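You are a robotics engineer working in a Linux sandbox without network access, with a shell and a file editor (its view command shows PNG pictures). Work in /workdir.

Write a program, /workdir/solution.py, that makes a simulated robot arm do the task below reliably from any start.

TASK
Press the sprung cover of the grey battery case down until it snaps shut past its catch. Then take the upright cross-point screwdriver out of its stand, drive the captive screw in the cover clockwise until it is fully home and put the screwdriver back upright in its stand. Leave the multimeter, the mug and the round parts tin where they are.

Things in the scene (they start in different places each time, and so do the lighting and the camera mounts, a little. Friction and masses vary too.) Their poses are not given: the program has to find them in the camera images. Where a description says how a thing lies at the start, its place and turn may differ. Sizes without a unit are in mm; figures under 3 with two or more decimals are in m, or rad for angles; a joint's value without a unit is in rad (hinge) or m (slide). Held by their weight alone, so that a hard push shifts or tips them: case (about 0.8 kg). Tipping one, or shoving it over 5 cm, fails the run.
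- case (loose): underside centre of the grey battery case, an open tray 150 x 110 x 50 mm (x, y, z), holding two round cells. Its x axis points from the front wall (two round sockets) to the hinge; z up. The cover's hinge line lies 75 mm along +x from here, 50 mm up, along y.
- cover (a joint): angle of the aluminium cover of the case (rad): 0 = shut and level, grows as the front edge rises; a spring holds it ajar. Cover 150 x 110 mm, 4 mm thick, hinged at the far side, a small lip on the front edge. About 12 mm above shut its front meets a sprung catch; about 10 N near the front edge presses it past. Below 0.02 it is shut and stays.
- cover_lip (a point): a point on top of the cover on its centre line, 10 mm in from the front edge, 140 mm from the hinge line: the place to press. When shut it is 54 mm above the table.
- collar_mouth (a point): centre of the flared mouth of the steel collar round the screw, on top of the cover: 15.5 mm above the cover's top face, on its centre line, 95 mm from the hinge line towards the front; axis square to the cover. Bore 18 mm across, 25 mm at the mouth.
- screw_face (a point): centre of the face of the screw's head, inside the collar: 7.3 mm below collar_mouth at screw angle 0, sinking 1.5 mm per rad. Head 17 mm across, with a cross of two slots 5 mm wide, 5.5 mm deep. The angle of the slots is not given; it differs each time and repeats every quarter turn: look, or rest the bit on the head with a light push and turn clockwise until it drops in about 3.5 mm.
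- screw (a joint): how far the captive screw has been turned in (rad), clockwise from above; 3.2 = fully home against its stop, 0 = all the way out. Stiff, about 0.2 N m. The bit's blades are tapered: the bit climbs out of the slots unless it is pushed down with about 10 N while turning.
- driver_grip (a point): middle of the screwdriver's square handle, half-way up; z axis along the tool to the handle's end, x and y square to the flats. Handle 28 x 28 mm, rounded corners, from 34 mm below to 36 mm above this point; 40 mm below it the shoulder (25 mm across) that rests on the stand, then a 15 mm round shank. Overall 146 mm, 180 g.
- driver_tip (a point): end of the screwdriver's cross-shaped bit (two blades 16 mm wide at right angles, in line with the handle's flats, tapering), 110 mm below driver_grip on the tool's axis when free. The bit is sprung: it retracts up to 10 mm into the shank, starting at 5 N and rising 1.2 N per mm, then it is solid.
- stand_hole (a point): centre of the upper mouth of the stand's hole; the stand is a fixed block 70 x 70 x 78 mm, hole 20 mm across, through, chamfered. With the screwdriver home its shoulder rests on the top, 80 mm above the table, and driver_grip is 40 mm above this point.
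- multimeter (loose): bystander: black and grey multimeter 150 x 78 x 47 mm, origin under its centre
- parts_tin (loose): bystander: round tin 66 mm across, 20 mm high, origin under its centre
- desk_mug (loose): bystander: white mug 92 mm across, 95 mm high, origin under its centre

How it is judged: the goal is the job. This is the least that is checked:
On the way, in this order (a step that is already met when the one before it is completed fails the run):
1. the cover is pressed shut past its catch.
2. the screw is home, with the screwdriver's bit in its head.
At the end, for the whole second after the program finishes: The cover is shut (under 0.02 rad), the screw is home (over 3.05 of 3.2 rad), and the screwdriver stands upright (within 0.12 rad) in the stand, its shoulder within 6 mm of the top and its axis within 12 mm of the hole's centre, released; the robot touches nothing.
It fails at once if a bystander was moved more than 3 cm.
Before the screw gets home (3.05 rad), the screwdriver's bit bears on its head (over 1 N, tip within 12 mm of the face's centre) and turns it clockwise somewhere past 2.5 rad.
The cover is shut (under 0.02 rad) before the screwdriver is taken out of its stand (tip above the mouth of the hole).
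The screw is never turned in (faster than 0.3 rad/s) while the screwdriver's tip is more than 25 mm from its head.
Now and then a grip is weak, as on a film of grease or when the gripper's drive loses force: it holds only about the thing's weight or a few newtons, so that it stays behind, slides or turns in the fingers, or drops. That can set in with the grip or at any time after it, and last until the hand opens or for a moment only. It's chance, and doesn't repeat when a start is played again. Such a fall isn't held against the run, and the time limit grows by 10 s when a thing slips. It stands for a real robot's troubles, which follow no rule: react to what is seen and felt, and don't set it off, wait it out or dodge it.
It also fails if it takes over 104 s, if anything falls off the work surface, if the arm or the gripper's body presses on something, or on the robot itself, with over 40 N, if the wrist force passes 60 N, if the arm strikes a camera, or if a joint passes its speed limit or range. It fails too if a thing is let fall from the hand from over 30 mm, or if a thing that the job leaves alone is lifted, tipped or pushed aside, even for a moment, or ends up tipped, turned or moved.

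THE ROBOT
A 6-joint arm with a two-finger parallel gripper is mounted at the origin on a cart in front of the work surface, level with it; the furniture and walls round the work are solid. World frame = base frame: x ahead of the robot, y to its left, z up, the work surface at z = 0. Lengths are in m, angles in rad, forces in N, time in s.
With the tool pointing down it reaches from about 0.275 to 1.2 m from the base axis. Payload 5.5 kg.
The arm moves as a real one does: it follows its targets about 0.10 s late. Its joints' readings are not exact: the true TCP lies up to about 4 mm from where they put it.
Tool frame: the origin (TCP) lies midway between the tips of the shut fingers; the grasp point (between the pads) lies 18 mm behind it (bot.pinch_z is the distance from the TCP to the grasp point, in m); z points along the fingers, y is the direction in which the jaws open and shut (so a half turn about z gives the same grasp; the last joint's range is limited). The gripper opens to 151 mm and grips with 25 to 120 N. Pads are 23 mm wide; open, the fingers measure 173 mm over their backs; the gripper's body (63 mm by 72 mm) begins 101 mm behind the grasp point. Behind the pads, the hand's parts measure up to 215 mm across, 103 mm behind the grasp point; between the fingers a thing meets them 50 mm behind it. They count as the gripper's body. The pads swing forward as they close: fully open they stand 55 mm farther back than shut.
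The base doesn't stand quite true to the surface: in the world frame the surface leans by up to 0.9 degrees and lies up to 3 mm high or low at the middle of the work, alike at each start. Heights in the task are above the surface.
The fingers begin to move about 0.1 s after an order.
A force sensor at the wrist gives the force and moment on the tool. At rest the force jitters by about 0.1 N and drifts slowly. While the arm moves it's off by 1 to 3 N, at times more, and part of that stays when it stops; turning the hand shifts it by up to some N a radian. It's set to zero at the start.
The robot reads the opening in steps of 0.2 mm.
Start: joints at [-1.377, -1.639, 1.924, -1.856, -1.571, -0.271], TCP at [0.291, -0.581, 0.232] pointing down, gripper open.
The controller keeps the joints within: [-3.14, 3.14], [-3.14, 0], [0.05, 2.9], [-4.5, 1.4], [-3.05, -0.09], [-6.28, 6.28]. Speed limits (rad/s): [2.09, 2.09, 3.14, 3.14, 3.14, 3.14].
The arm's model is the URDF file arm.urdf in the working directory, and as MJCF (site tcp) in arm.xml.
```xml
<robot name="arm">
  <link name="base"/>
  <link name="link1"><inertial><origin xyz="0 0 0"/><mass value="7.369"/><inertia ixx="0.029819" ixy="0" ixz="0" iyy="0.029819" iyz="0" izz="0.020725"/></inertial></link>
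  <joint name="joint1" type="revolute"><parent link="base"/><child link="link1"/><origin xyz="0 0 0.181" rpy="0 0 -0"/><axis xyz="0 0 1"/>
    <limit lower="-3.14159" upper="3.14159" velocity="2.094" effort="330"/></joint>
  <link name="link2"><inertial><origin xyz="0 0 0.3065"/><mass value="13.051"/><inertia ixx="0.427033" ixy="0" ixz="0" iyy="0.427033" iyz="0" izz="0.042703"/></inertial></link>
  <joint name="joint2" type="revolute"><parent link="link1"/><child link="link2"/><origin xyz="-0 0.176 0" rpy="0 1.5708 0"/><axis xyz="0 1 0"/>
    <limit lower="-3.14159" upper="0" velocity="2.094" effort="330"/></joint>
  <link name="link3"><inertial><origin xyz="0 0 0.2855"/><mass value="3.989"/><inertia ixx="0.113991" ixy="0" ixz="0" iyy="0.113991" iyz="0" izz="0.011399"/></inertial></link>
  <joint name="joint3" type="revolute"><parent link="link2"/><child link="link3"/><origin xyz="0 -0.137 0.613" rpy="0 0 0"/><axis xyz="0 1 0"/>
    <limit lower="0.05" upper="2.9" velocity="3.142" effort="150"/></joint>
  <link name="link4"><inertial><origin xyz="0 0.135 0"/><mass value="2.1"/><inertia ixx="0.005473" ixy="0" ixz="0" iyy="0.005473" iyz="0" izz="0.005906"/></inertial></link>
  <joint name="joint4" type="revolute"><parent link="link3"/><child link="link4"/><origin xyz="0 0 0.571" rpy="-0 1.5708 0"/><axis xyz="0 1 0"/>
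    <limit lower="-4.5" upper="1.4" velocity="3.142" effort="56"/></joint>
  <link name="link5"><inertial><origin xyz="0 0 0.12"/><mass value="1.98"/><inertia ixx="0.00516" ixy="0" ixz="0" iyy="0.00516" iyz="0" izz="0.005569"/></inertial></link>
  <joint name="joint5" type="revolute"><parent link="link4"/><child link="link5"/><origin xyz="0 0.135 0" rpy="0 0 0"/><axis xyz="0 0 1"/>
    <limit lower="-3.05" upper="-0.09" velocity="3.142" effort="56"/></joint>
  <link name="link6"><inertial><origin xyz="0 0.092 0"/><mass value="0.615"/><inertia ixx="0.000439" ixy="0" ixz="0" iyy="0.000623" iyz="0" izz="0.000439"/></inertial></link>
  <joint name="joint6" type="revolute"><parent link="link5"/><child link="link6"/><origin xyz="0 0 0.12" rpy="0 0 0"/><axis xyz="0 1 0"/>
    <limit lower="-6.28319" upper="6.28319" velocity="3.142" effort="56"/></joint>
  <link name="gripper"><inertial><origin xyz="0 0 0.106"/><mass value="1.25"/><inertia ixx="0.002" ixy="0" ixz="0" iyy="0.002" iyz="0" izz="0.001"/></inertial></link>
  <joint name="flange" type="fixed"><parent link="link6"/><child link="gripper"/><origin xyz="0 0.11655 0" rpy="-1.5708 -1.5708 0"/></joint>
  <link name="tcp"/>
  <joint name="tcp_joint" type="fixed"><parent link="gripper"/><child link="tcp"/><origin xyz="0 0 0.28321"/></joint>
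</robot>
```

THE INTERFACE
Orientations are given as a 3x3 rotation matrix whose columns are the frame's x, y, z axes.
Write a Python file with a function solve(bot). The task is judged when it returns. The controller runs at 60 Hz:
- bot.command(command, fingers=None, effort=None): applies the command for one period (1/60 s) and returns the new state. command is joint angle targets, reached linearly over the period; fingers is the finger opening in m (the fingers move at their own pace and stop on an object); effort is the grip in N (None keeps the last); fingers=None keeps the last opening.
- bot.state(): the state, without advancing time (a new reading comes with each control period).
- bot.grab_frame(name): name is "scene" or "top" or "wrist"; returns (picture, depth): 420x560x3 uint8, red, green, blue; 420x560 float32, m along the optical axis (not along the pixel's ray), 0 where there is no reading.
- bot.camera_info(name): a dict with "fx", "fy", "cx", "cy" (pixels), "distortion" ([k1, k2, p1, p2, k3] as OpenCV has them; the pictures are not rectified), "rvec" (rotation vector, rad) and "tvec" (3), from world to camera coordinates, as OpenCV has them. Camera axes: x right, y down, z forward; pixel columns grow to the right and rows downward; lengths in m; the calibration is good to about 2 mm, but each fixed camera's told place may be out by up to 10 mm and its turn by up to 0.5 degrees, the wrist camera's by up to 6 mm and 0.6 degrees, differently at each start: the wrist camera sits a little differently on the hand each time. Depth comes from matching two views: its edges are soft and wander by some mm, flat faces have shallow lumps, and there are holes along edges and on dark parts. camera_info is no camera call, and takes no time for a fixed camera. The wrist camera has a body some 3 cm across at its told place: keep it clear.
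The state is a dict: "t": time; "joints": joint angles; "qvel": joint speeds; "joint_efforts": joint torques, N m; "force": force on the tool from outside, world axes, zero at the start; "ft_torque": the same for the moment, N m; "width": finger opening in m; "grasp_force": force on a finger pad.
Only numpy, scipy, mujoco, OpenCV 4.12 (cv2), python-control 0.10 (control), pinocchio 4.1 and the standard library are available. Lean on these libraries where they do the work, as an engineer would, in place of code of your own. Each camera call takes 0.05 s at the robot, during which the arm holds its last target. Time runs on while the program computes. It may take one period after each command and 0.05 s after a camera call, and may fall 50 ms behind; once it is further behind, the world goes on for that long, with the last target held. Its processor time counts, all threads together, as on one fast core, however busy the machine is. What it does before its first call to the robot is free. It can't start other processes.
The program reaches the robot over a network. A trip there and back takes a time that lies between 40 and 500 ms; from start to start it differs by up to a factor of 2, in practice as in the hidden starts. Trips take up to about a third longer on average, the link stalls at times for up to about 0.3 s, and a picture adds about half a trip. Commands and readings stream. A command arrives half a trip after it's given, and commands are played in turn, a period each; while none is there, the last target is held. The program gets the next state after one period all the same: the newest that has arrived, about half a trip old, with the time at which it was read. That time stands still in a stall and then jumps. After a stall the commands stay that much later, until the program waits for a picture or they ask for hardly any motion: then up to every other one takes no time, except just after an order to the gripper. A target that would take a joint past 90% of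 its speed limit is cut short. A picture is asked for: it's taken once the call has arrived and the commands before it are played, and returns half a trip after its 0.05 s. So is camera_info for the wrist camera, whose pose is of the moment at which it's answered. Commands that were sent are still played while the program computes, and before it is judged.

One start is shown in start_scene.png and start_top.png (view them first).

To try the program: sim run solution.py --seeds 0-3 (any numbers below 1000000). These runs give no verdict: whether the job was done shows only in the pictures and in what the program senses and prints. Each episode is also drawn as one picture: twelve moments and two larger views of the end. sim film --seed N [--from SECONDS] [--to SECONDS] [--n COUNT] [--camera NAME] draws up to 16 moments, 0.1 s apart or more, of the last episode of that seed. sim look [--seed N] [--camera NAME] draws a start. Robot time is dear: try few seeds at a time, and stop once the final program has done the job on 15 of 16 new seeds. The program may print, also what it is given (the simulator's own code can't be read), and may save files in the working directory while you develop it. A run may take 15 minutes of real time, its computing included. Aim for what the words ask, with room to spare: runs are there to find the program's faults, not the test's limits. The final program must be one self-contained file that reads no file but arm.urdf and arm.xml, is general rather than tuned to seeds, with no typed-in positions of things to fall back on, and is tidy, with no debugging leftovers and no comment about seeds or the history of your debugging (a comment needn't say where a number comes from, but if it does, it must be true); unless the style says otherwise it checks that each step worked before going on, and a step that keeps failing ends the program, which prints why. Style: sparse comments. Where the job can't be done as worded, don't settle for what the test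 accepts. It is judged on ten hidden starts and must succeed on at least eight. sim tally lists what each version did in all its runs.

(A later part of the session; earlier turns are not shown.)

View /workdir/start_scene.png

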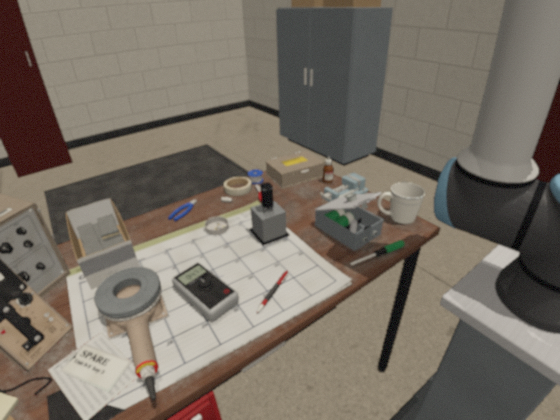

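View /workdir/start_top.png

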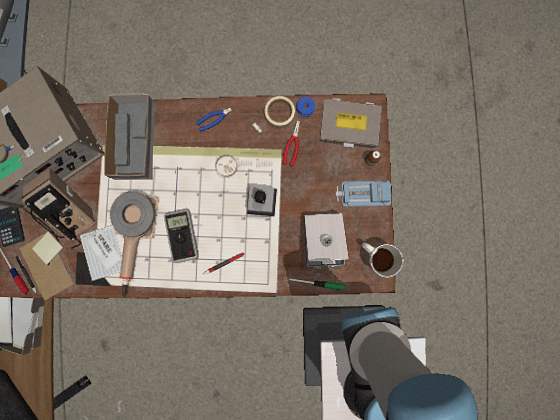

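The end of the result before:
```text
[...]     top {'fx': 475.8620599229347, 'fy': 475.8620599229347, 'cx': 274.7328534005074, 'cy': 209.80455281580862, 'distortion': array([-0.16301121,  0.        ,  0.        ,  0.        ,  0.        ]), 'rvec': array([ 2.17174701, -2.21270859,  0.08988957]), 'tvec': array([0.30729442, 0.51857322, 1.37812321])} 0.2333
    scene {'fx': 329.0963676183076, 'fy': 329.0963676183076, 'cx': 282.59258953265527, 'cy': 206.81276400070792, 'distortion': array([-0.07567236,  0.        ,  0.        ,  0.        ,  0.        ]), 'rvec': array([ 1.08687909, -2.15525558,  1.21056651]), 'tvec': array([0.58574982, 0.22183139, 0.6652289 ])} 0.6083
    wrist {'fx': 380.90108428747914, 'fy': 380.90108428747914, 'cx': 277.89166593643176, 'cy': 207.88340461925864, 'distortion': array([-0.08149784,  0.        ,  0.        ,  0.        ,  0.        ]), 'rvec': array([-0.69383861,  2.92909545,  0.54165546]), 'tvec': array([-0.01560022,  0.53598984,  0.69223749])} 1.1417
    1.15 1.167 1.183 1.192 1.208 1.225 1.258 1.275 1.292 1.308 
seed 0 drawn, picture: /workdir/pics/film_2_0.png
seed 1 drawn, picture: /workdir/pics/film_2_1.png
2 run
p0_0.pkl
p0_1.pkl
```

```bash
cd /workdir; cat > lib.py <<'E'
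import numpy as np, cv2, pickle, mujoco
np.set_printoptions(precision=4,suppress=True,linewidth=150)
M=mujoco.MjModel.from_xml_path('arm.xml');D=mujoco.MjData(M)
def fk(q):
    D.qpos[:]=q; mujoco.mj_kinematics(M,D); return D.site_xpos[0].copy(),D.site_xmat[0].reshape(3,3).copy()
def pose(c):
    R=cv2.Rodrigues(np.array(c['rvec']))[0]; return -R.T@c['tvec'],R.T
def K(c): return np.array([[c['fx'],0,c['cx']],[0,c['fy'],c['cy']],[0,0,1]])
def cloud(dep,c):
    u,v=np.meshgrid(np.arange(560.),np.arange(420.))
    n=cv2.undistortPoints(np.stack([u,v],-1).reshape(-1,1,2),K(c),c['distortion']).reshape(420,560,2)
    P=np.dstack([n,np.ones((420,560))])*dep[...,None]
    p,R=pose(c); P=P@R.T+p; P[dep==0]=np.nan
    return P
def col(z,lo,hi):
    im=cv2.applyColorMap(np.clip(np.nan_to_num((z-lo)/(hi-lo))*255,0,255).astype(np.uint8),cv2.COLORMAP_TURBO); im[np.isnan(z)]=0; return im
E
python3 -c "
from lib import *
rows=[]
for k in (0,1):
    d=pickle.load(open(f'data/p0_{k}.pkl','rb'))
    p,R=fk(d['s']['joints']); print(p,R)
    for n in ('top','scene','wrist'):
        cp,cR=pose(d[n][1]); print(n,cp)
    print(R.T@(cp-p),R.T@cR)
    (im,dep),c=d['top']; P=cloud(dep,c)
    sl=np.s_[130:310,180:420]
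    rows.append(np.hstack([cv2.resize(x[sl],None,fx=3,fy=3,interpolation=cv2.INTER_NEAREST) for x in (im[...,::-1],col(P[...,2],-.01,.17))]))
    print(P[240,325],P[220,265],P[220,215],P[295,400],P[100,400],P[100,100])
cv2.imwrite('m.png',np.vstack(rows))
"
```

View /workdir/m.png

```text
[ 0.2913 -0.581   0.232 ] [[ 0.4483 -0.8939 -0.    ]
 [-0.8939 -0.4483  0.    ]
 [-0.      0.     -1.    ]]
top [0.4332 0.3255 1.4145]
scene [-0.031   0.7213  0.536 ]
wrist [ 0.3212 -0.6757  0.4549]
[ 0.098   0.0157 -0.2229] [[ 0.0002 -0.9339 -0.3574]
 [ 1.      0.0005 -0.0006]
 [ 0.0007 -0.3574  0.9339]]
[0.4719 0.1738 0.116 ] [0.5239 0.3375 0.1546] [0.5347 0.4879 0.0024] [nan nan nan] [ 1.1554 -0.2904 -0.7242] [nan nan nan]
[ 0.2914 -0.5811  0.232 ] [[ 0.4482 -0.8939 -0.    ]
 [-0.8939 -0.4482  0.    ]
 [-0.      0.     -1.    ]]
top [0.428  0.3163 1.4069]
scene [-0.0131  0.7409  0.5346]
wrist [ 0.3212 -0.6757  0.4549]
[ 0.098   0.0157 -0.2229] [[ 0.0003 -0.9339 -0.3575]
 [ 1.      0.0005 -0.0006]
 [ 0.0007 -0.3575  0.9339]]
[0.4326 0.1622 0.1023] [ 0.496   0.3268 -0.0078] [0.4922 0.461  0.1229] [ 0.1771 -0.2756 -0.738 ] [ 1.0837 -0.3121 -0.7381] [ 0.8811  0.838  -0.0144]
```

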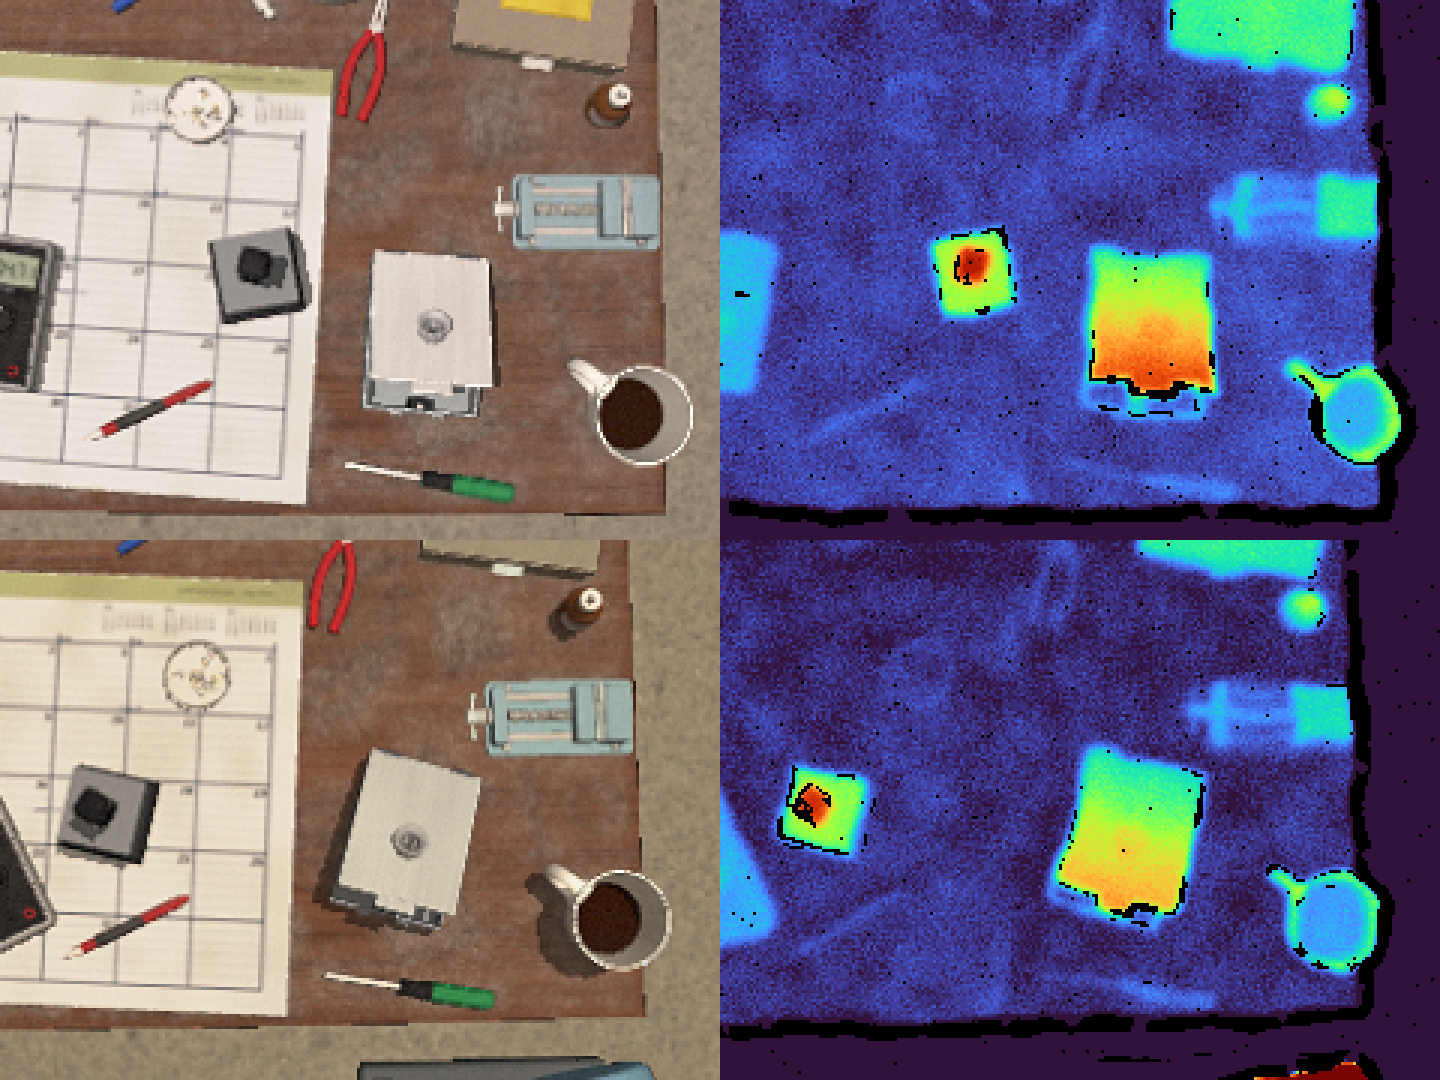

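```bash
cd /workdir; cat > base.py <<'E'
import cv2
import mujoco
import numpy as np
from scipy.spatial.transform import Rotation

DT = 1 / 60
UP = np.array([0.0, 0.0, 1.0])

class Failure(Exception):
    pass

def rot(v):
    return cv2.Rodrigues(np.asarray(v, float))[0]

def rotvec(R):
    return Rotation.from_matrix(R).as_rotvec()

def down(yaw):
    c, s = np.cos(yaw), np.sin(yaw)
    return np.array([[c, s, 0], [s, -c, 0], [0, 0, -1.0]])

def smooth(s):
    return s ** 3 * (10 - 15 * s + 6 * s * s)

class Arm:
    def __init__(self, bot):
        self.model = mujoco.MjModel.from_xml_path("arm.xml")
        self.data = mujoco.MjData(self.model)
        self.bot = bot
        self.s = bot.state()
        self.q = self.s["joints"].copy()
        self.p, self.R = self.fk(self.q)

    def fk(self, q):
        self.data.qpos[:] = q
        mujoco.mj_kinematics(self.model, self.data)
        return self.data.site_xpos[0].copy(), self.data.site_xmat[0].reshape(3, 3).copy()

    def ik(self, p, R, q):
        q = q.copy()
        J = np.zeros((6, 6))
        for _ in range(40):
            p0, R0 = self.fk(q)
            e = np.r_[p - p0, rotvec(R @ R0.T)]
            if np.abs(e).max() < 1e-6:
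                return q
            mujoco.mj_comPos(self.model, self.data)
            mujoco.mj_jacSite(self.model, self.data, J[:3], J[3:], 0)
            dq = np.linalg.solve(J.T @ J + 1e-6 * np.eye(6), J.T @ e)
            q += dq / max(1, np.abs(dq).max() / 0.4)
        raise Failure("pose out of reach")

    def step(self, p, R, **kw):
        self.q = self.ik(p, R, self.q); self.p, self.R = p, R
        self.s = self.bot.command(self.q, **kw)

    def hold(self, T, **kw):
        for _ in range(max(1, round(T / DT))):
            self.s = self.bot.command(self.q, **kw)

    def move(self, p, R, T, **kw):
        p0, R0 = self.p, self.R
        w = rotvec(R @ R0.T)
        n = round(T / DT)
        for i in range(1, n + 1):
            s = smooth(i / n)
            self.step(p0 + s * (p - p0), rot(s * w) @ R0, **kw)

    def jmove(self, p, R, T, **kw):
        q0, q1 = self.q, self.ik(p, R, self.q)
        n = round(T / DT)
        for i in range(1, n + 1):
            self.s = self.bot.command(q0 + smooth(i / n) * (q1 - q0), **kw)
        self.q, self.p, self.R = q1, p, R
E
cat > rec.py <<'E'

import pickle as _pk, os as _os, traceback as _tb
class _Rec:
    def __init__(s,b): s.b=b; s.pinch_z=b.pinch_z; s.log=[]; s.frames=[]; s.info={}
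    def state(s): return s.b.state()
    def command(s,q,fingers=None,effort=None):
        r=s.b.command(q,fingers=fingers,effort=effort); s.log.append((np.array(q),fingers,r)); return r
    def grab_frame(s,n):
        r=s.b.grab_frame(n); s.frames.append((n,r,s.b.state(),len(s.log))); return r
    def camera_info(s,n):
        r=s.b.camera_info(n); s.info[n]=(r,s.b.state()); return r
_solve=solve
def solve(bot):
    b=_Rec(bot)
    try: _solve(b)
    except Exception: print(_tb.format_exc())
    if 'top' not in b.info: b.camera_info('top')
    b.camera_info('scene')
    key='%d'%(abs(b.info['top'][0]['tvec'][0])*1e5)
    fn=f'data/{TAG}_{key}.pkl'; print('saved',fn)
    _pk.dump(dict(log=b.log,frames=b.frames,info=b.info),open(fn,'wb'))
E
cat > p1.py <<'E'
def solve(bot):
    arm=Arm(bot)
    c=bot.camera_info('top'); bot.grab_frame('top'); bot.camera_info('wrist')
    first=c['tvec'][0]>0.309
    case=np.array([0.48,0.17,0]) if first else np.array([0.45,0.165,0])
    stand=np.array([0.524,0.337,0]) if first else np.array([0.492,0.461,0])
    def look():
        arm.hold(0.3); bot.grab_frame('wrist')
    arm.jmove(case+UP*0.27,down(0),2.2,fingers=0.0); look()
    arm.move(case+UP*0.19,down(0),0.8); look()
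    for y in (np.pi/2,np.pi*.99):
        arm.move(case+UP*0.19,down(y),1.3); look()
    arm.move(stand+UP*0.2,down(np.pi/2),1.5,fingers=0.06); look()
    arm.move(stand+UP*0.2,down(0),1.3); look()
    arm.move(stand+UP*0.17,down(-np.pi/2),1.3,fingers=0.08); look()
    arm.move(stand+UP*0.17,down(-np.pi/2),1.0,fingers=0.028); look()
E
(cat base.py p1.py; echo "TAG='p1'"; cat rec.py) > probe1.py; sim run probe1.py --seeds 0-1
```

```text
seed 0: ran (17.47 s)
  peaks (forces smoothed over 0.04 s; joint_speed as a share of its limit): {'wrist_N': 3.32, 'joint_speed': 0.72}
  printed:
    saved data/p1_31007.pkl
seed 1: ran (17.75 s)
  peaks (forces smoothed over 0.04 s; joint_speed as a share of its limit): {'wrist_N': 4.74, 'joint_speed': 0.8}
  printed:
    saved data/p1_30729.pkl
seed 0 drawn, picture: /workdir/pics/film_4_0.png
seed 1 drawn, picture: /workdir/pics/film_4_1.png
2 run
```

```bash
cd /workdir; cat >> lib.py <<'E'
def load(f):
    d=pickle.load(open(f,'rb'))
    c,s=d['info']['wrist']; p,R=fk(s['joints']); cp,cR=pose(c)
    d['mount']=(R.T@(cp-p),R.T@cR)
    return d
def wcam(d,s):
    p,R=fk(s['joints']); c=dict(d['info']['wrist'][0]); cp=p+R@d['mount'][0]; cR=R@d['mount'][1]
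    c['rvec']=cv2.Rodrigues(cR.T)[0].ravel(); c['tvec']=-cR.T@cp; return c
E
python3 -c "
from lib import *
d=load('data/p1_31007.pkl')
T=[]
for n,(im,dep),s,k in d['frames'][1:]:
    P=cloud(dep,wcam(d,s)); T.append(np.hstack([im[...,::-1],col(P[...,2],-.01,.2)])); print(s['t'],s['width'],fk(s['joints'])[0],fk(d['log'][k-1][0])[0],s['force'])
cv2.imwrite('m.png',np.vstack([np.hstack(T[i:i+2]) for i in range(0,8,2)]))
"
```

View /workdir/m.png

```text
3.2583 0.0 [0.48 0.17 0.27] [0.48 0.17 0.27] [-0.4914 -0.0598 -0.064 ]
4.6917 0.0 [0.48 0.17 0.19] [0.48 0.17 0.19] [-0.8427 -0.2121 -0.2668]
6.6 0.0 [0.48 0.17 0.19] [0.48 0.17 0.19] [-0.3739 -1.0513  0.0344]
8.525 0.0 [0.48 0.17 0.19] [0.48 0.17 0.19] [ 0.0015 -0.897   0.214 ]
10.6417 0.059926 [0.524 0.337 0.2  ] [0.524 0.337 0.2  ] [-0.7479 -1.2074 -0.1021]
12.55 0.059926 [0.524 0.337 0.2  ] [0.524 0.337 0.2  ] [-0.7845 -0.1093  0.0456]
14.475 0.080012 [0.524 0.337 0.17 ] [0.524 0.337 0.17 ] [0.104  0.0299 0.1032]
16.075 0.028054 [0.524 0.337 0.17 ] [0.524 0.337 0.17 ] [-0.0731  0.0557  0.1855]
```

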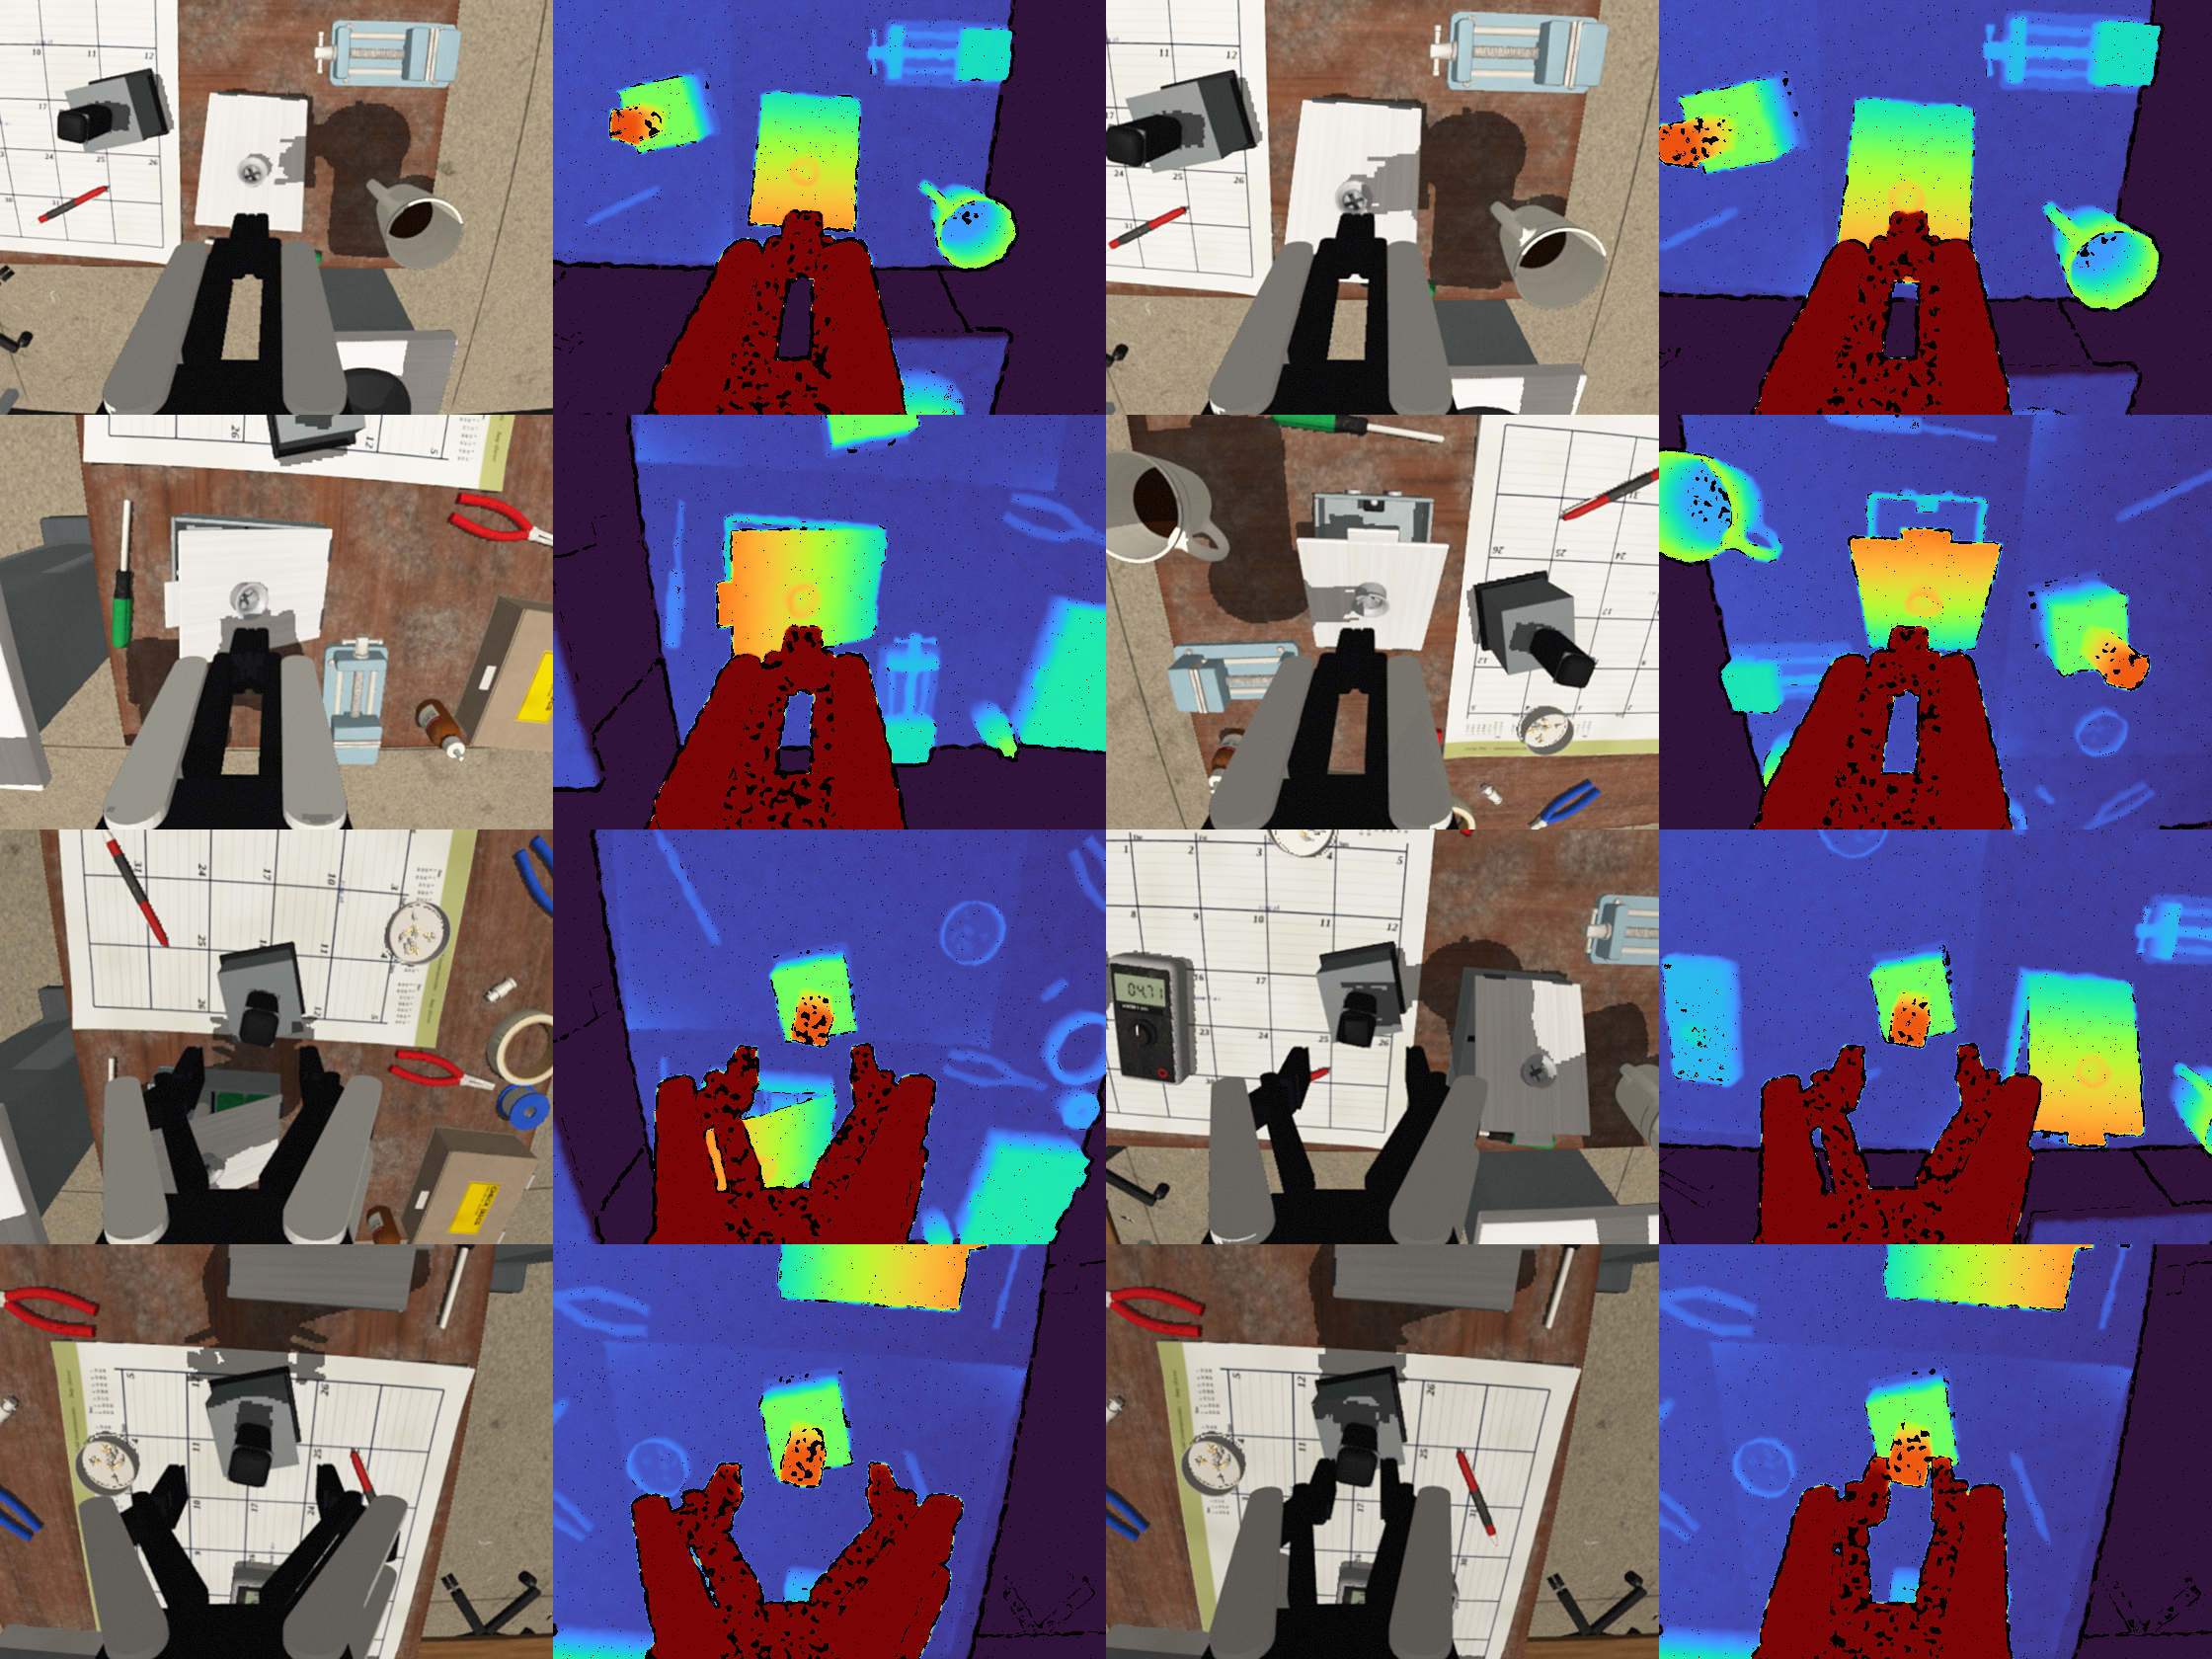

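```bash
cd /workdir; cat >> lib.py <<'E'
def ortho(img,c,ctr,half,res,ax=np.array([1,0,0.]),ay=np.array([0,1,0.]),interp=cv2.INTER_CUBIC):
    g=np.arange(-half,half+res/2,res); a,b=np.meshgrid(g,g)
    P=ctr-b[...,None]*ax-a[...,None]*ay
    uv=cv2.projectPoints(P.reshape(-1,3),c['rvec'],c['tvec'],K(c),c['distortion'])[0].reshape(len(g),len(g),2).astype(np.float32)
    return cv2.remap(img,uv[...,0],uv[...,1],interp)
def plane(P):
    P=P[np.isfinite(P[:,2])]; m=np.ones(len(P),bool); A=np.c_[P[:,:2]-[.5,.25],np.ones(len(P))]
    for i in range(5):
        w=np.linalg.lstsq(A[m],P[m,2],rcond=None)[0]; r=A@w-P[:,2]; m=abs(r)<2.5*r[m].std()
    return w,r[m].std()
E
python3 -c "
from lib import *
rows=[]
for f,st in (('data/p1_31007.pkl',[.524,.337]),('data/p1_30729.pkl',[.492,.461])):
  d=load(f);T=[];U=[];V=[]
  for n,(im,dep),s,k in d['frames'][1:]:
    c=wcam(d,s);P=cloud(dep,c);Q=P.reshape(-1,3)
    r=np.linalg.norm(Q[:,:2]-st,axis=1)
    print(plane(Q[abs(Q[:,2])<.012]),np.median(Q[(r<.035)&(abs(Q[:,2]-.08)<.01),2]),np.median(Q[(r<.02)&(abs(Q[:,2]-.156)<.008),2]))
    if s['width']>0.01:
      g=(255*(im[...,::-1]/255.)**.5).astype(np.uint8)
      T.append(ortho(g,c,np.r_[st,.156],.05,.00025));U.append(ortho(col(P[...,2],.13,.17),c,np.r_[st,.156],.05,.00025,interp=0));V.append(ortho(g,c,np.r_[st,.08],.05,.00025))
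  rows+=[np.hstack(T),np.hstack(U)]+([np.hstack(V)] if len(rows)==0 else [])
cv2.imwrite('m.png',np.vstack(rows))
"
```

View /workdir/m.png

```text
(array([0.0028, 0.0062, 0.006 ]), np.float64(0.0010528124949542087)) 0.08510741672930916 0.15993740757551225
(array([0.0024, 0.0067, 0.006 ]), np.float64(0.0009681057564664021)) 0.08518847357163631 0.15989121727169042
(array([-0.005 , -0.0046,  0.0047]), np.float64(0.0011016637937404383)) 0.08308474343120326 nan
(array([ 0.0042, -0.0132,  0.0043]), np.float64(0.0010816491153822585)) 0.08195921275582713 0.15711073807758058
(array([-0.007 , -0.0028,  0.0052]), np.float64(0.0011392880472855958)) 0.08337143249814122 0.15825465107225006
(array([0.0025, 0.0084, 0.0039]), np.float64(0.0010097769644237336)) 0.08354388264374155 0.15830878770616394
(array([ 0.0116, -0.0011,  0.0044]), np.float64(0.0012303051752285646)) 0.08342654948542388 0.15829415233831254
(array([ 0.0118, -0.0011,  0.0044]), np.float64(0.001203724267227763)) 0.08342958963966018 0.15842559692167366
(array([0.0023, 0.0005, 0.005 ]), np.float64(0.0010815077812723433)) 0.0827773637770316 nan
(array([0.002 , 0.0008, 0.0049]), np.float64(0.0009670558560788547)) nan nan
(array([ 0.0016, -0.0055,  0.0041]), np.float64(0.0010956198486601018)) nan nan
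(array([ 0.0059, -0.0072,  0.0043]), np.float64(0.0011286158013128205)) 0.0811424678040108 nan
(array([-0.0018, -0.003 ,  0.0042]), np.float64(0.0010941088404047177)) 0.0818692408925295 0.15683155887317582
(array([0.0022, 0.0031, 0.0029]), np.float64(0.0010436022242837559)) 0.08195439674285204 0.15735511549317074
(array([ 0.006 , -0.0047,  0.0047]), np.float64(0.0009997287623012118)) 0.08173016508616149 0.1570815857580694
(array([ 0.0058, -0.0036,  0.0046]), np.float64(0.0010040427898906307)) 0.0817610946655162 0.15704912791872305
numpy/_core/fromnumeric.py:3860: RuntimeWarning: Mean of empty slice.
  return _methods._mean(a, axis=axis, dtype=dtype,
numpy/_core/_methods.py:144: RuntimeWarning: invalid value encountered in scalar divide
  ret = ret.dtype.type(ret / rcount)
```

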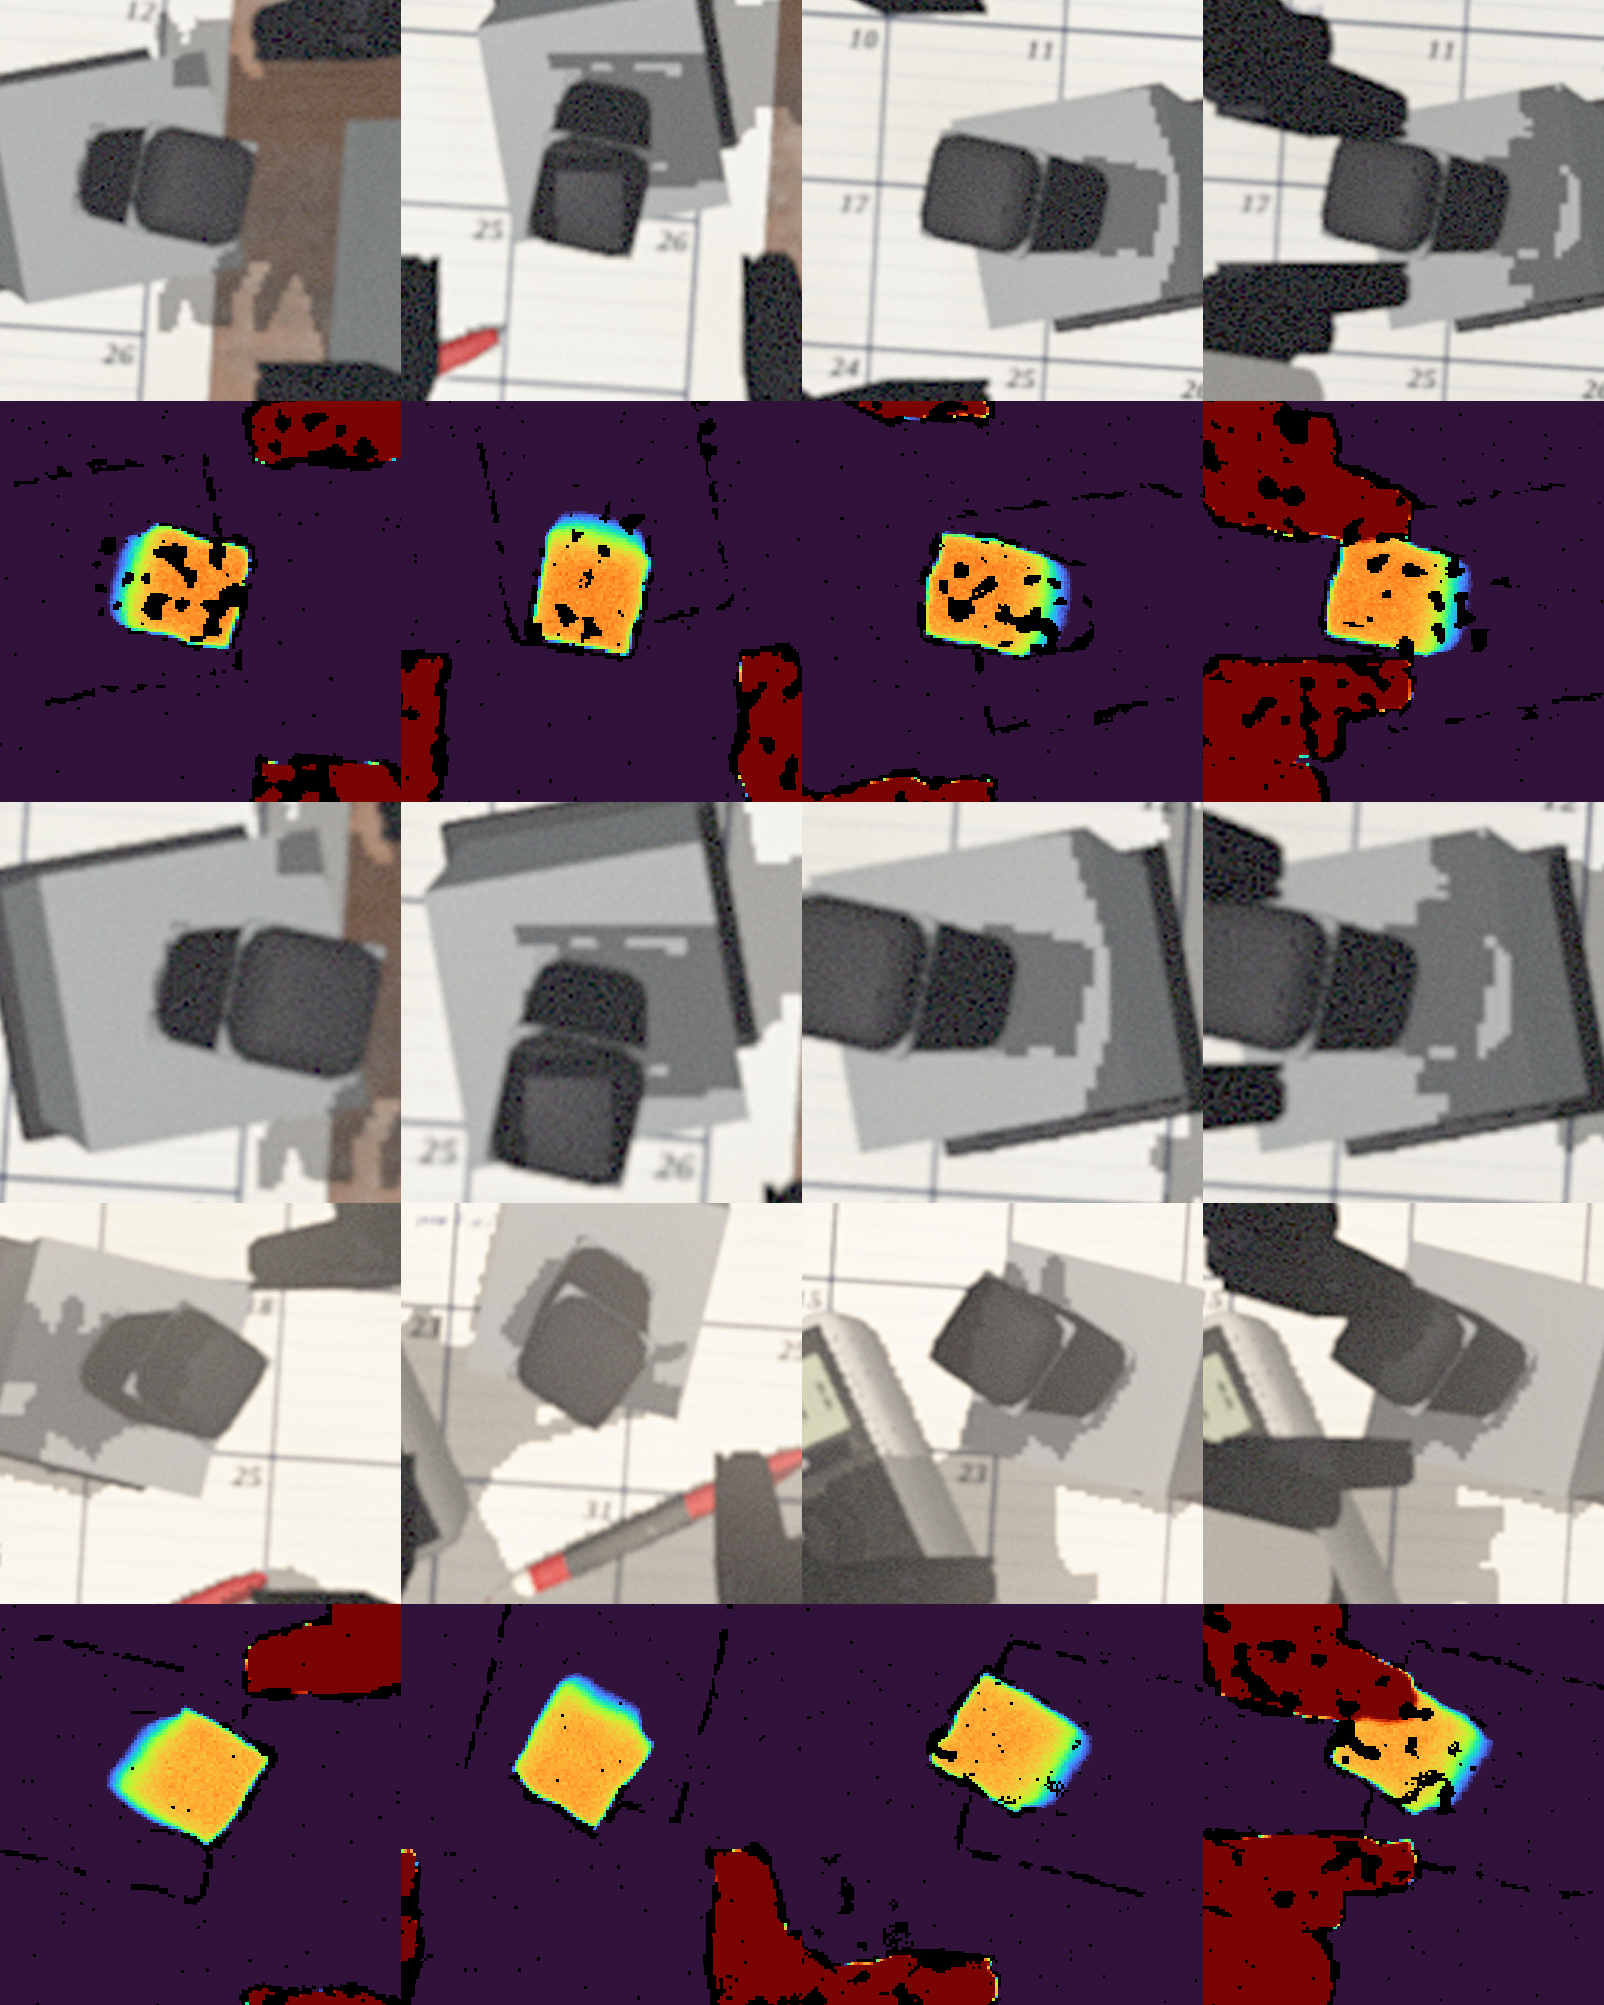

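```bash
cd /workdir; cat > perc.py <<'E'

class Frame:
    rays = {}

    def __init__(self, name, info, picture, depth, p, R):
        self.K = np.array([[info["fx"], 0, info["cx"]], [0, info["fy"], info["cy"]], [0, 0, 1]])
        self.distortion = np.asarray(info["distortion"], float)
        if name not in self.rays:
            v, u = np.indices(depth.shape, float)
            n = cv2.undistortPoints(np.dstack([u, v]).reshape(-1, 1, 2), self.K, self.distortion)
            self.rays[name] = np.c_[n[:, 0], np.ones(len(n))]
        self.picture, self.depth, self.p, self.R = picture, depth, p, R
        valid = depth.ravel() > 0
        self.points = (self.rays[name][valid] * depth.ravel()[valid, None]) @ R.T + p

    def near(self, centre, radius):
        d = self.points[:, :2] - centre[:2]
        return self.points[d[:, 0] ** 2 + d[:, 1] ** 2 < radius ** 2]

def camera_pose(info):
    R = rot(info["rvec"]).T
    return -R @ np.asarray(info["tvec"], float), R

def fit_plane(points):
    A = np.c_[points[:, :2], np.ones(len(points))]
    keep = np.ones(len(points), bool)
    for _ in range(5):
        w = np.linalg.lstsq(A[keep], points[keep, 2], rcond=None)[0]
        r = np.abs(A @ w - points[:, 2])
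        keep = r < 3.5 * np.median(r[keep])
    return w

def plane_z(w, points):
    return points[..., :2] @ w[:2] + w[2]

def find_table(points):
    points = points[np.abs(points[:, 2]) < 0.03][::7]
    return fit_plane(points[np.abs(points[:, 2] - np.median(points[:, 2])) < 0.012])

def find_things(frame):
    cell, origin, shape = 0.005, np.array([0.15, -0.9]), (200, 360)
    P = frame.points[np.linalg.norm(frame.points[:, :2], axis=1) < 1.1]
    table = find_table(P)
    ij = np.round((P[:, :2] - origin) / cell).astype(int)
    inside = ((ij >= 0) & (ij < shape)).all(1)
    H = np.full(shape, -1, np.float32)
    np.maximum.at(H, tuple(ij[inside].T), np.clip(P[:, 2] - plane_z(table, P), 0, 0.2)[inside].astype(np.float32))
    H = np.clip(np.where(H < 0, cv2.dilate(H, np.ones((3, 3))), H), 0, None)
    x, y = np.mgrid[-20:21, -20:21] * cell

    def match(height, mask):
        cost = cv2.matchTemplate(H, height.astype(np.float32), cv2.TM_SQDIFF, mask=mask.astype(np.float32)) / mask.sum()
        ij = np.unravel_index(cost.argmin(), cost.shape)
        return np.sqrt(max(cost[ij], 0)), origin + cell * (np.array(ij) + 20)

    r = np.hypot(x, y)
    stand = match(np.where(r < 0.015, 0.156, np.where(r < 0.04, 0.08, 0)), (r < 0.011) | (abs(r - 0.028) < 0.005) | (abs(r - 0.062) < 0.003))
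    fits = []
    for yaw in np.arange(-np.pi, np.pi, np.pi / 12):
        u, v = x * np.cos(yaw) + y * np.sin(yaw), y * np.cos(yaw) - x * np.sin(yaw)
        top = (abs(u) < 0.055) & (abs(v) < 0.046)
        beside = (abs(u) < 0.05) & (abs(abs(v) - 0.072) < 0.004)
        fits.append((*match(top * (0.054 + 0.55 * (0.066 - u)), top | beside), yaw))
    return table, stand, min(fits, key=lambda f: f[0])

def find_cover(frame, table, centre, yaw):
    P = frame.near(centre, 0.12)
    w = fit_plane(frame.near(centre, 0.04))
    for _ in range(2):
        Q = P[(np.abs(P[:, 2] - plane_z(w, P)) < 0.003) & (P[:, 2] - plane_z(table, P) > 0.06)]
        w = fit_plane(Q)
    slope = table[:2] - w[:2]
    ax = slope / np.linalg.norm(slope); ay = np.array([-ax[1], ax[0]])
    angle = np.arctan(np.linalg.norm(slope))
    Q = Q[np.abs((Q[:, :2] - centre[:2]) @ ay) < 0.075]
    lo, hi = np.percentile(Q[:, :2] @ ay, [2, 98])
    u = (w[2] - table[2] - 0.05 - 0.004 / np.cos(angle)) / np.linalg.norm(slope)
    xy = u * ax + (lo + hi) / 2 * ay
    print('cover', xy, np.arctan2(ax[1], ax[0]), angle, hi - lo, u - np.percentile(Q[:, :2] @ ax, [1,99]))
    return np.r_[xy, plane_z(table, xy) + 0.05], np.arctan2(ax[1], ax[0]), angle

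def find_handle(frame, guess):
    P = frame.near(guess, 0.04)
    P = P[np.abs(P[:, 2] - guess[2]) < 0.012]
    z = np.percentile(P[:, 2], 70)
    P = P[np.abs(P[:, 2] - z) < 0.003]
    (x, y), size, a = cv2.minAreaRect((P[:, :2] * 1000).astype(np.float32))
    print('handle', x, y, z, size, a % 90)
    return np.array([x / 1000, y / 1000, z]), np.radians(a)
E
cat > p2.py <<'E'
def solve(bot):
    arm=Arm(bot)
    ti=bot.camera_info('top'); top=Frame('top',ti,*bot.grab_frame('top'),*camera_pose(ti))
    wi=bot.camera_info('wrist'); cp,cR=camera_pose(wi); mp,mR=arm.R.T@(cp-arm.p),arm.R.T@cR
    table,(e1,stand),(e2,case,yaw)=find_things(top); print(table,e1,stand,e2,case,yaw)
    def look():
        arm.hold(0.25); im=bot.grab_frame('wrist'); return Frame('wrist',wi,*im,arm.p+arm.R@mp,arm.R@mR)
    arm.jmove(np.r_[case-0.04*np.array([np.cos(yaw),np.sin(yaw)]),0.22],down(yaw),2.4,fingers=0.0,effort=60)
    f=look(); table=find_table(f.near(case,.25)); print(table)
    hinge,yaw,ang=find_cover(f,table,case,yaw)
    ax=np.array([np.cos(yaw),np.sin(yaw),0])
    lip=lambda a: hinge-ax*(0.133*np.cos(a))+UP*(0.133*np.sin(a)+0.004+0.012*np.tan(a))
    R=down(yaw)
    arm.move(lip(ang)+UP*0.015,R,1.0); arm.hold(.4); f0=arm.s['force'].copy()
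    arm.move(lip(ang),R,.5)
    for i in range(90): arm.step(lip(ang+(0.16-ang)*smooth((i+1)/90)),R)
    a=0.16
    while a>-0.04 and arm.s['force'][2]-f0[2]<18:
        a-=0.003/0.145*DT; arm.step(lip(a),R)
    print('a',a,hinge)
    arm.move(arm.p+UP*0.03,R,.8)
    c=hinge-ax*0.095+UP*0.0195
    for y in (0,np.pi/2,np.pi*.999):
        Ry=down(yaw+y); arm.move(c+UP*0.035-Ry[:,0]*0.015,Ry,1.2); look()
    arm.move(c+UP*0.11-Ry[:,0]*0.09,Ry,1.2); look()
    h=np.r_[stand,plane_z(table,stand)+.156]
    arm.move(h+UP*0.03,down(yaw+np.pi*.999),1.2,fingers=.06); h1,a1=find_handle(look(),h)
    arm.move(h+UP*0.03,down(yaw),1.9); h2,a2=find_handle(look(),h)
    h=(h1+h2)/2; a=np.angle(np.exp(4j*a1)+np.exp(4j*a2))/4; R=down(a)
    arm.move(h+UP*0.02,R,.8); g=h-UP*(0.036+0.006+0.018)
    arm.move(g,R,1.2); look(); arm.hold(1.2,fingers=0.0,effort=80); look()
    arm.move(g+UP*0.11,R,1.5); look(); bot.grab_frame('scene')
    arm.move(np.r_[c[:2],g[2]+.11],R,1.5); look()
    arm.move(c+UP*(0.086+.015),R,1.2); look()
    arm.move(np.r_[c[:2],g[2]+.11],R,1.2)
    arm.move(g+UP*0.11,R,1.5); arm.move(g+UP*0.001,R,2.5); arm.hold(.8,fingers=.06); arm.move(g+UP*0.11,R,1.);look()
E
(cat base.py perc.py p2.py; echo "TAG='p2'"; cat rec.py) > probe2.py; python3 -c "
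from lib import *
exec(open('base.py').read()+open('perc.py').read())
import time
for f in ('data/p1_31007.pkl','data/p1_30729.pkl'):
    d=load(f); ti=d['info']['top'][0]; t=time.time(); r=find_things(Frame('top',ti,*d['frames'][0][1],*camera_pose(ti))); print(r,time.time()-t)
    for n,im,s,k in d['frames'][1:5]:
        c=wcam(d,s); F=Frame('wrist',c,*im,*camera_pose(c)); find_cover(F,find_table(F.near(r[2][1],.25)),r[2][1],r[2][2])
    for n,im,s,k in d['frames'][5:]:
        c=wcam(d,s); F=Frame('wrist',c,*im,*camera_pose(c)); find_handle(F,np.r_[r[1][1],.158])
"
```

```text
(array([-0.0057, -0.0057,  0.0067]), (np.float64(0.005210382965773333), array([0.53, 0.34])), (np.float64(0.008594329529056699), array([0.49, 0.17]), np.float64(1.7763568394002505e-15))) 0.18222427368164062
cover [0.4171 0.1694] -3.1403067620505642 1.3299383116158652 0.06677864912196693 [0.0823 0.015 ]
cover [0.4558 0.1701] -3.138495134469054 1.4003858989877707 0.06770978577034678 [0.0436 0.0057]
cover [0.4789 0.1412] -1.5556446577329368 1.3841566830346523 0.07121718604469202 [0.0483 0.0009]
cover [0.5116 0.171 ] -0.038847928836901136 1.3738679265897153 0.06384002694128024 [0.051  0.0014]
handle 527.2576904296875 339.4151611328125 0.15893751659368055 (23.550703048706055, 24.264053344726562) 74.57530975341797
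handle 525.6564331054688 339.8302917480469 0.15894470539072234 (23.735877990722656, 23.542388916015625) 76.38875579833984
handle 540.5794067382812 338.4622802734375 0.15892645202943856 (25.09356689453125, 54.94990921020508) 76.39836883544922
handle 525.9772338867188 341.8509521484375 0.15906844338037027 (52.91048049926758, 31.164159774780273) 27.11235237121582
(array([-0.0054, -0.0005, -0.0004]), (np.float64(0.00633836353978815), array([0.5  , 0.475])), (np.float64(0.00461963488263662), array([0.47 , 0.175]), np.float64(-0.2617993877991478))) 0.145982027053833
cover [0.3302 0.1693] 3.1408179180009657 1.1778845244723146 0.06190078092707585 [0.1397 0.1085]
cover [0.6362 0.2597] 0.46029110006382506 0.8222449140837417 0.06841817060418295 [0.2187 0.1784]
cover [0.4947 0.1169] -0.8843431399153252 1.2202892250851 0.047426161495886965 [0.1015 0.0003]
cover [0.4923 0.1707] 0.16872772059292118 1.338921934702199 0.06390950288602584 [0.0652 0.0014]
handle 505.04302978515625 455.32958984375 0.15738405307420597 (24.05049705505371, 42.73890686035156) 47.36384201049805
handle 492.09124755859375 478.18353271484375 0.15757075457658534 (27.167743682861328, 59.69878005981445) 43.120338439941406
handle 507.5262756347656 462.00872802734375 0.15752251250205856 (24.741384506225586, 24.6809139251709) 59.28898239135742
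handle 496.85015869140625 470.4393005371094 0.15773099322681336 (62.57993698120117, 52.461570739746094) 17.154815673828125
```

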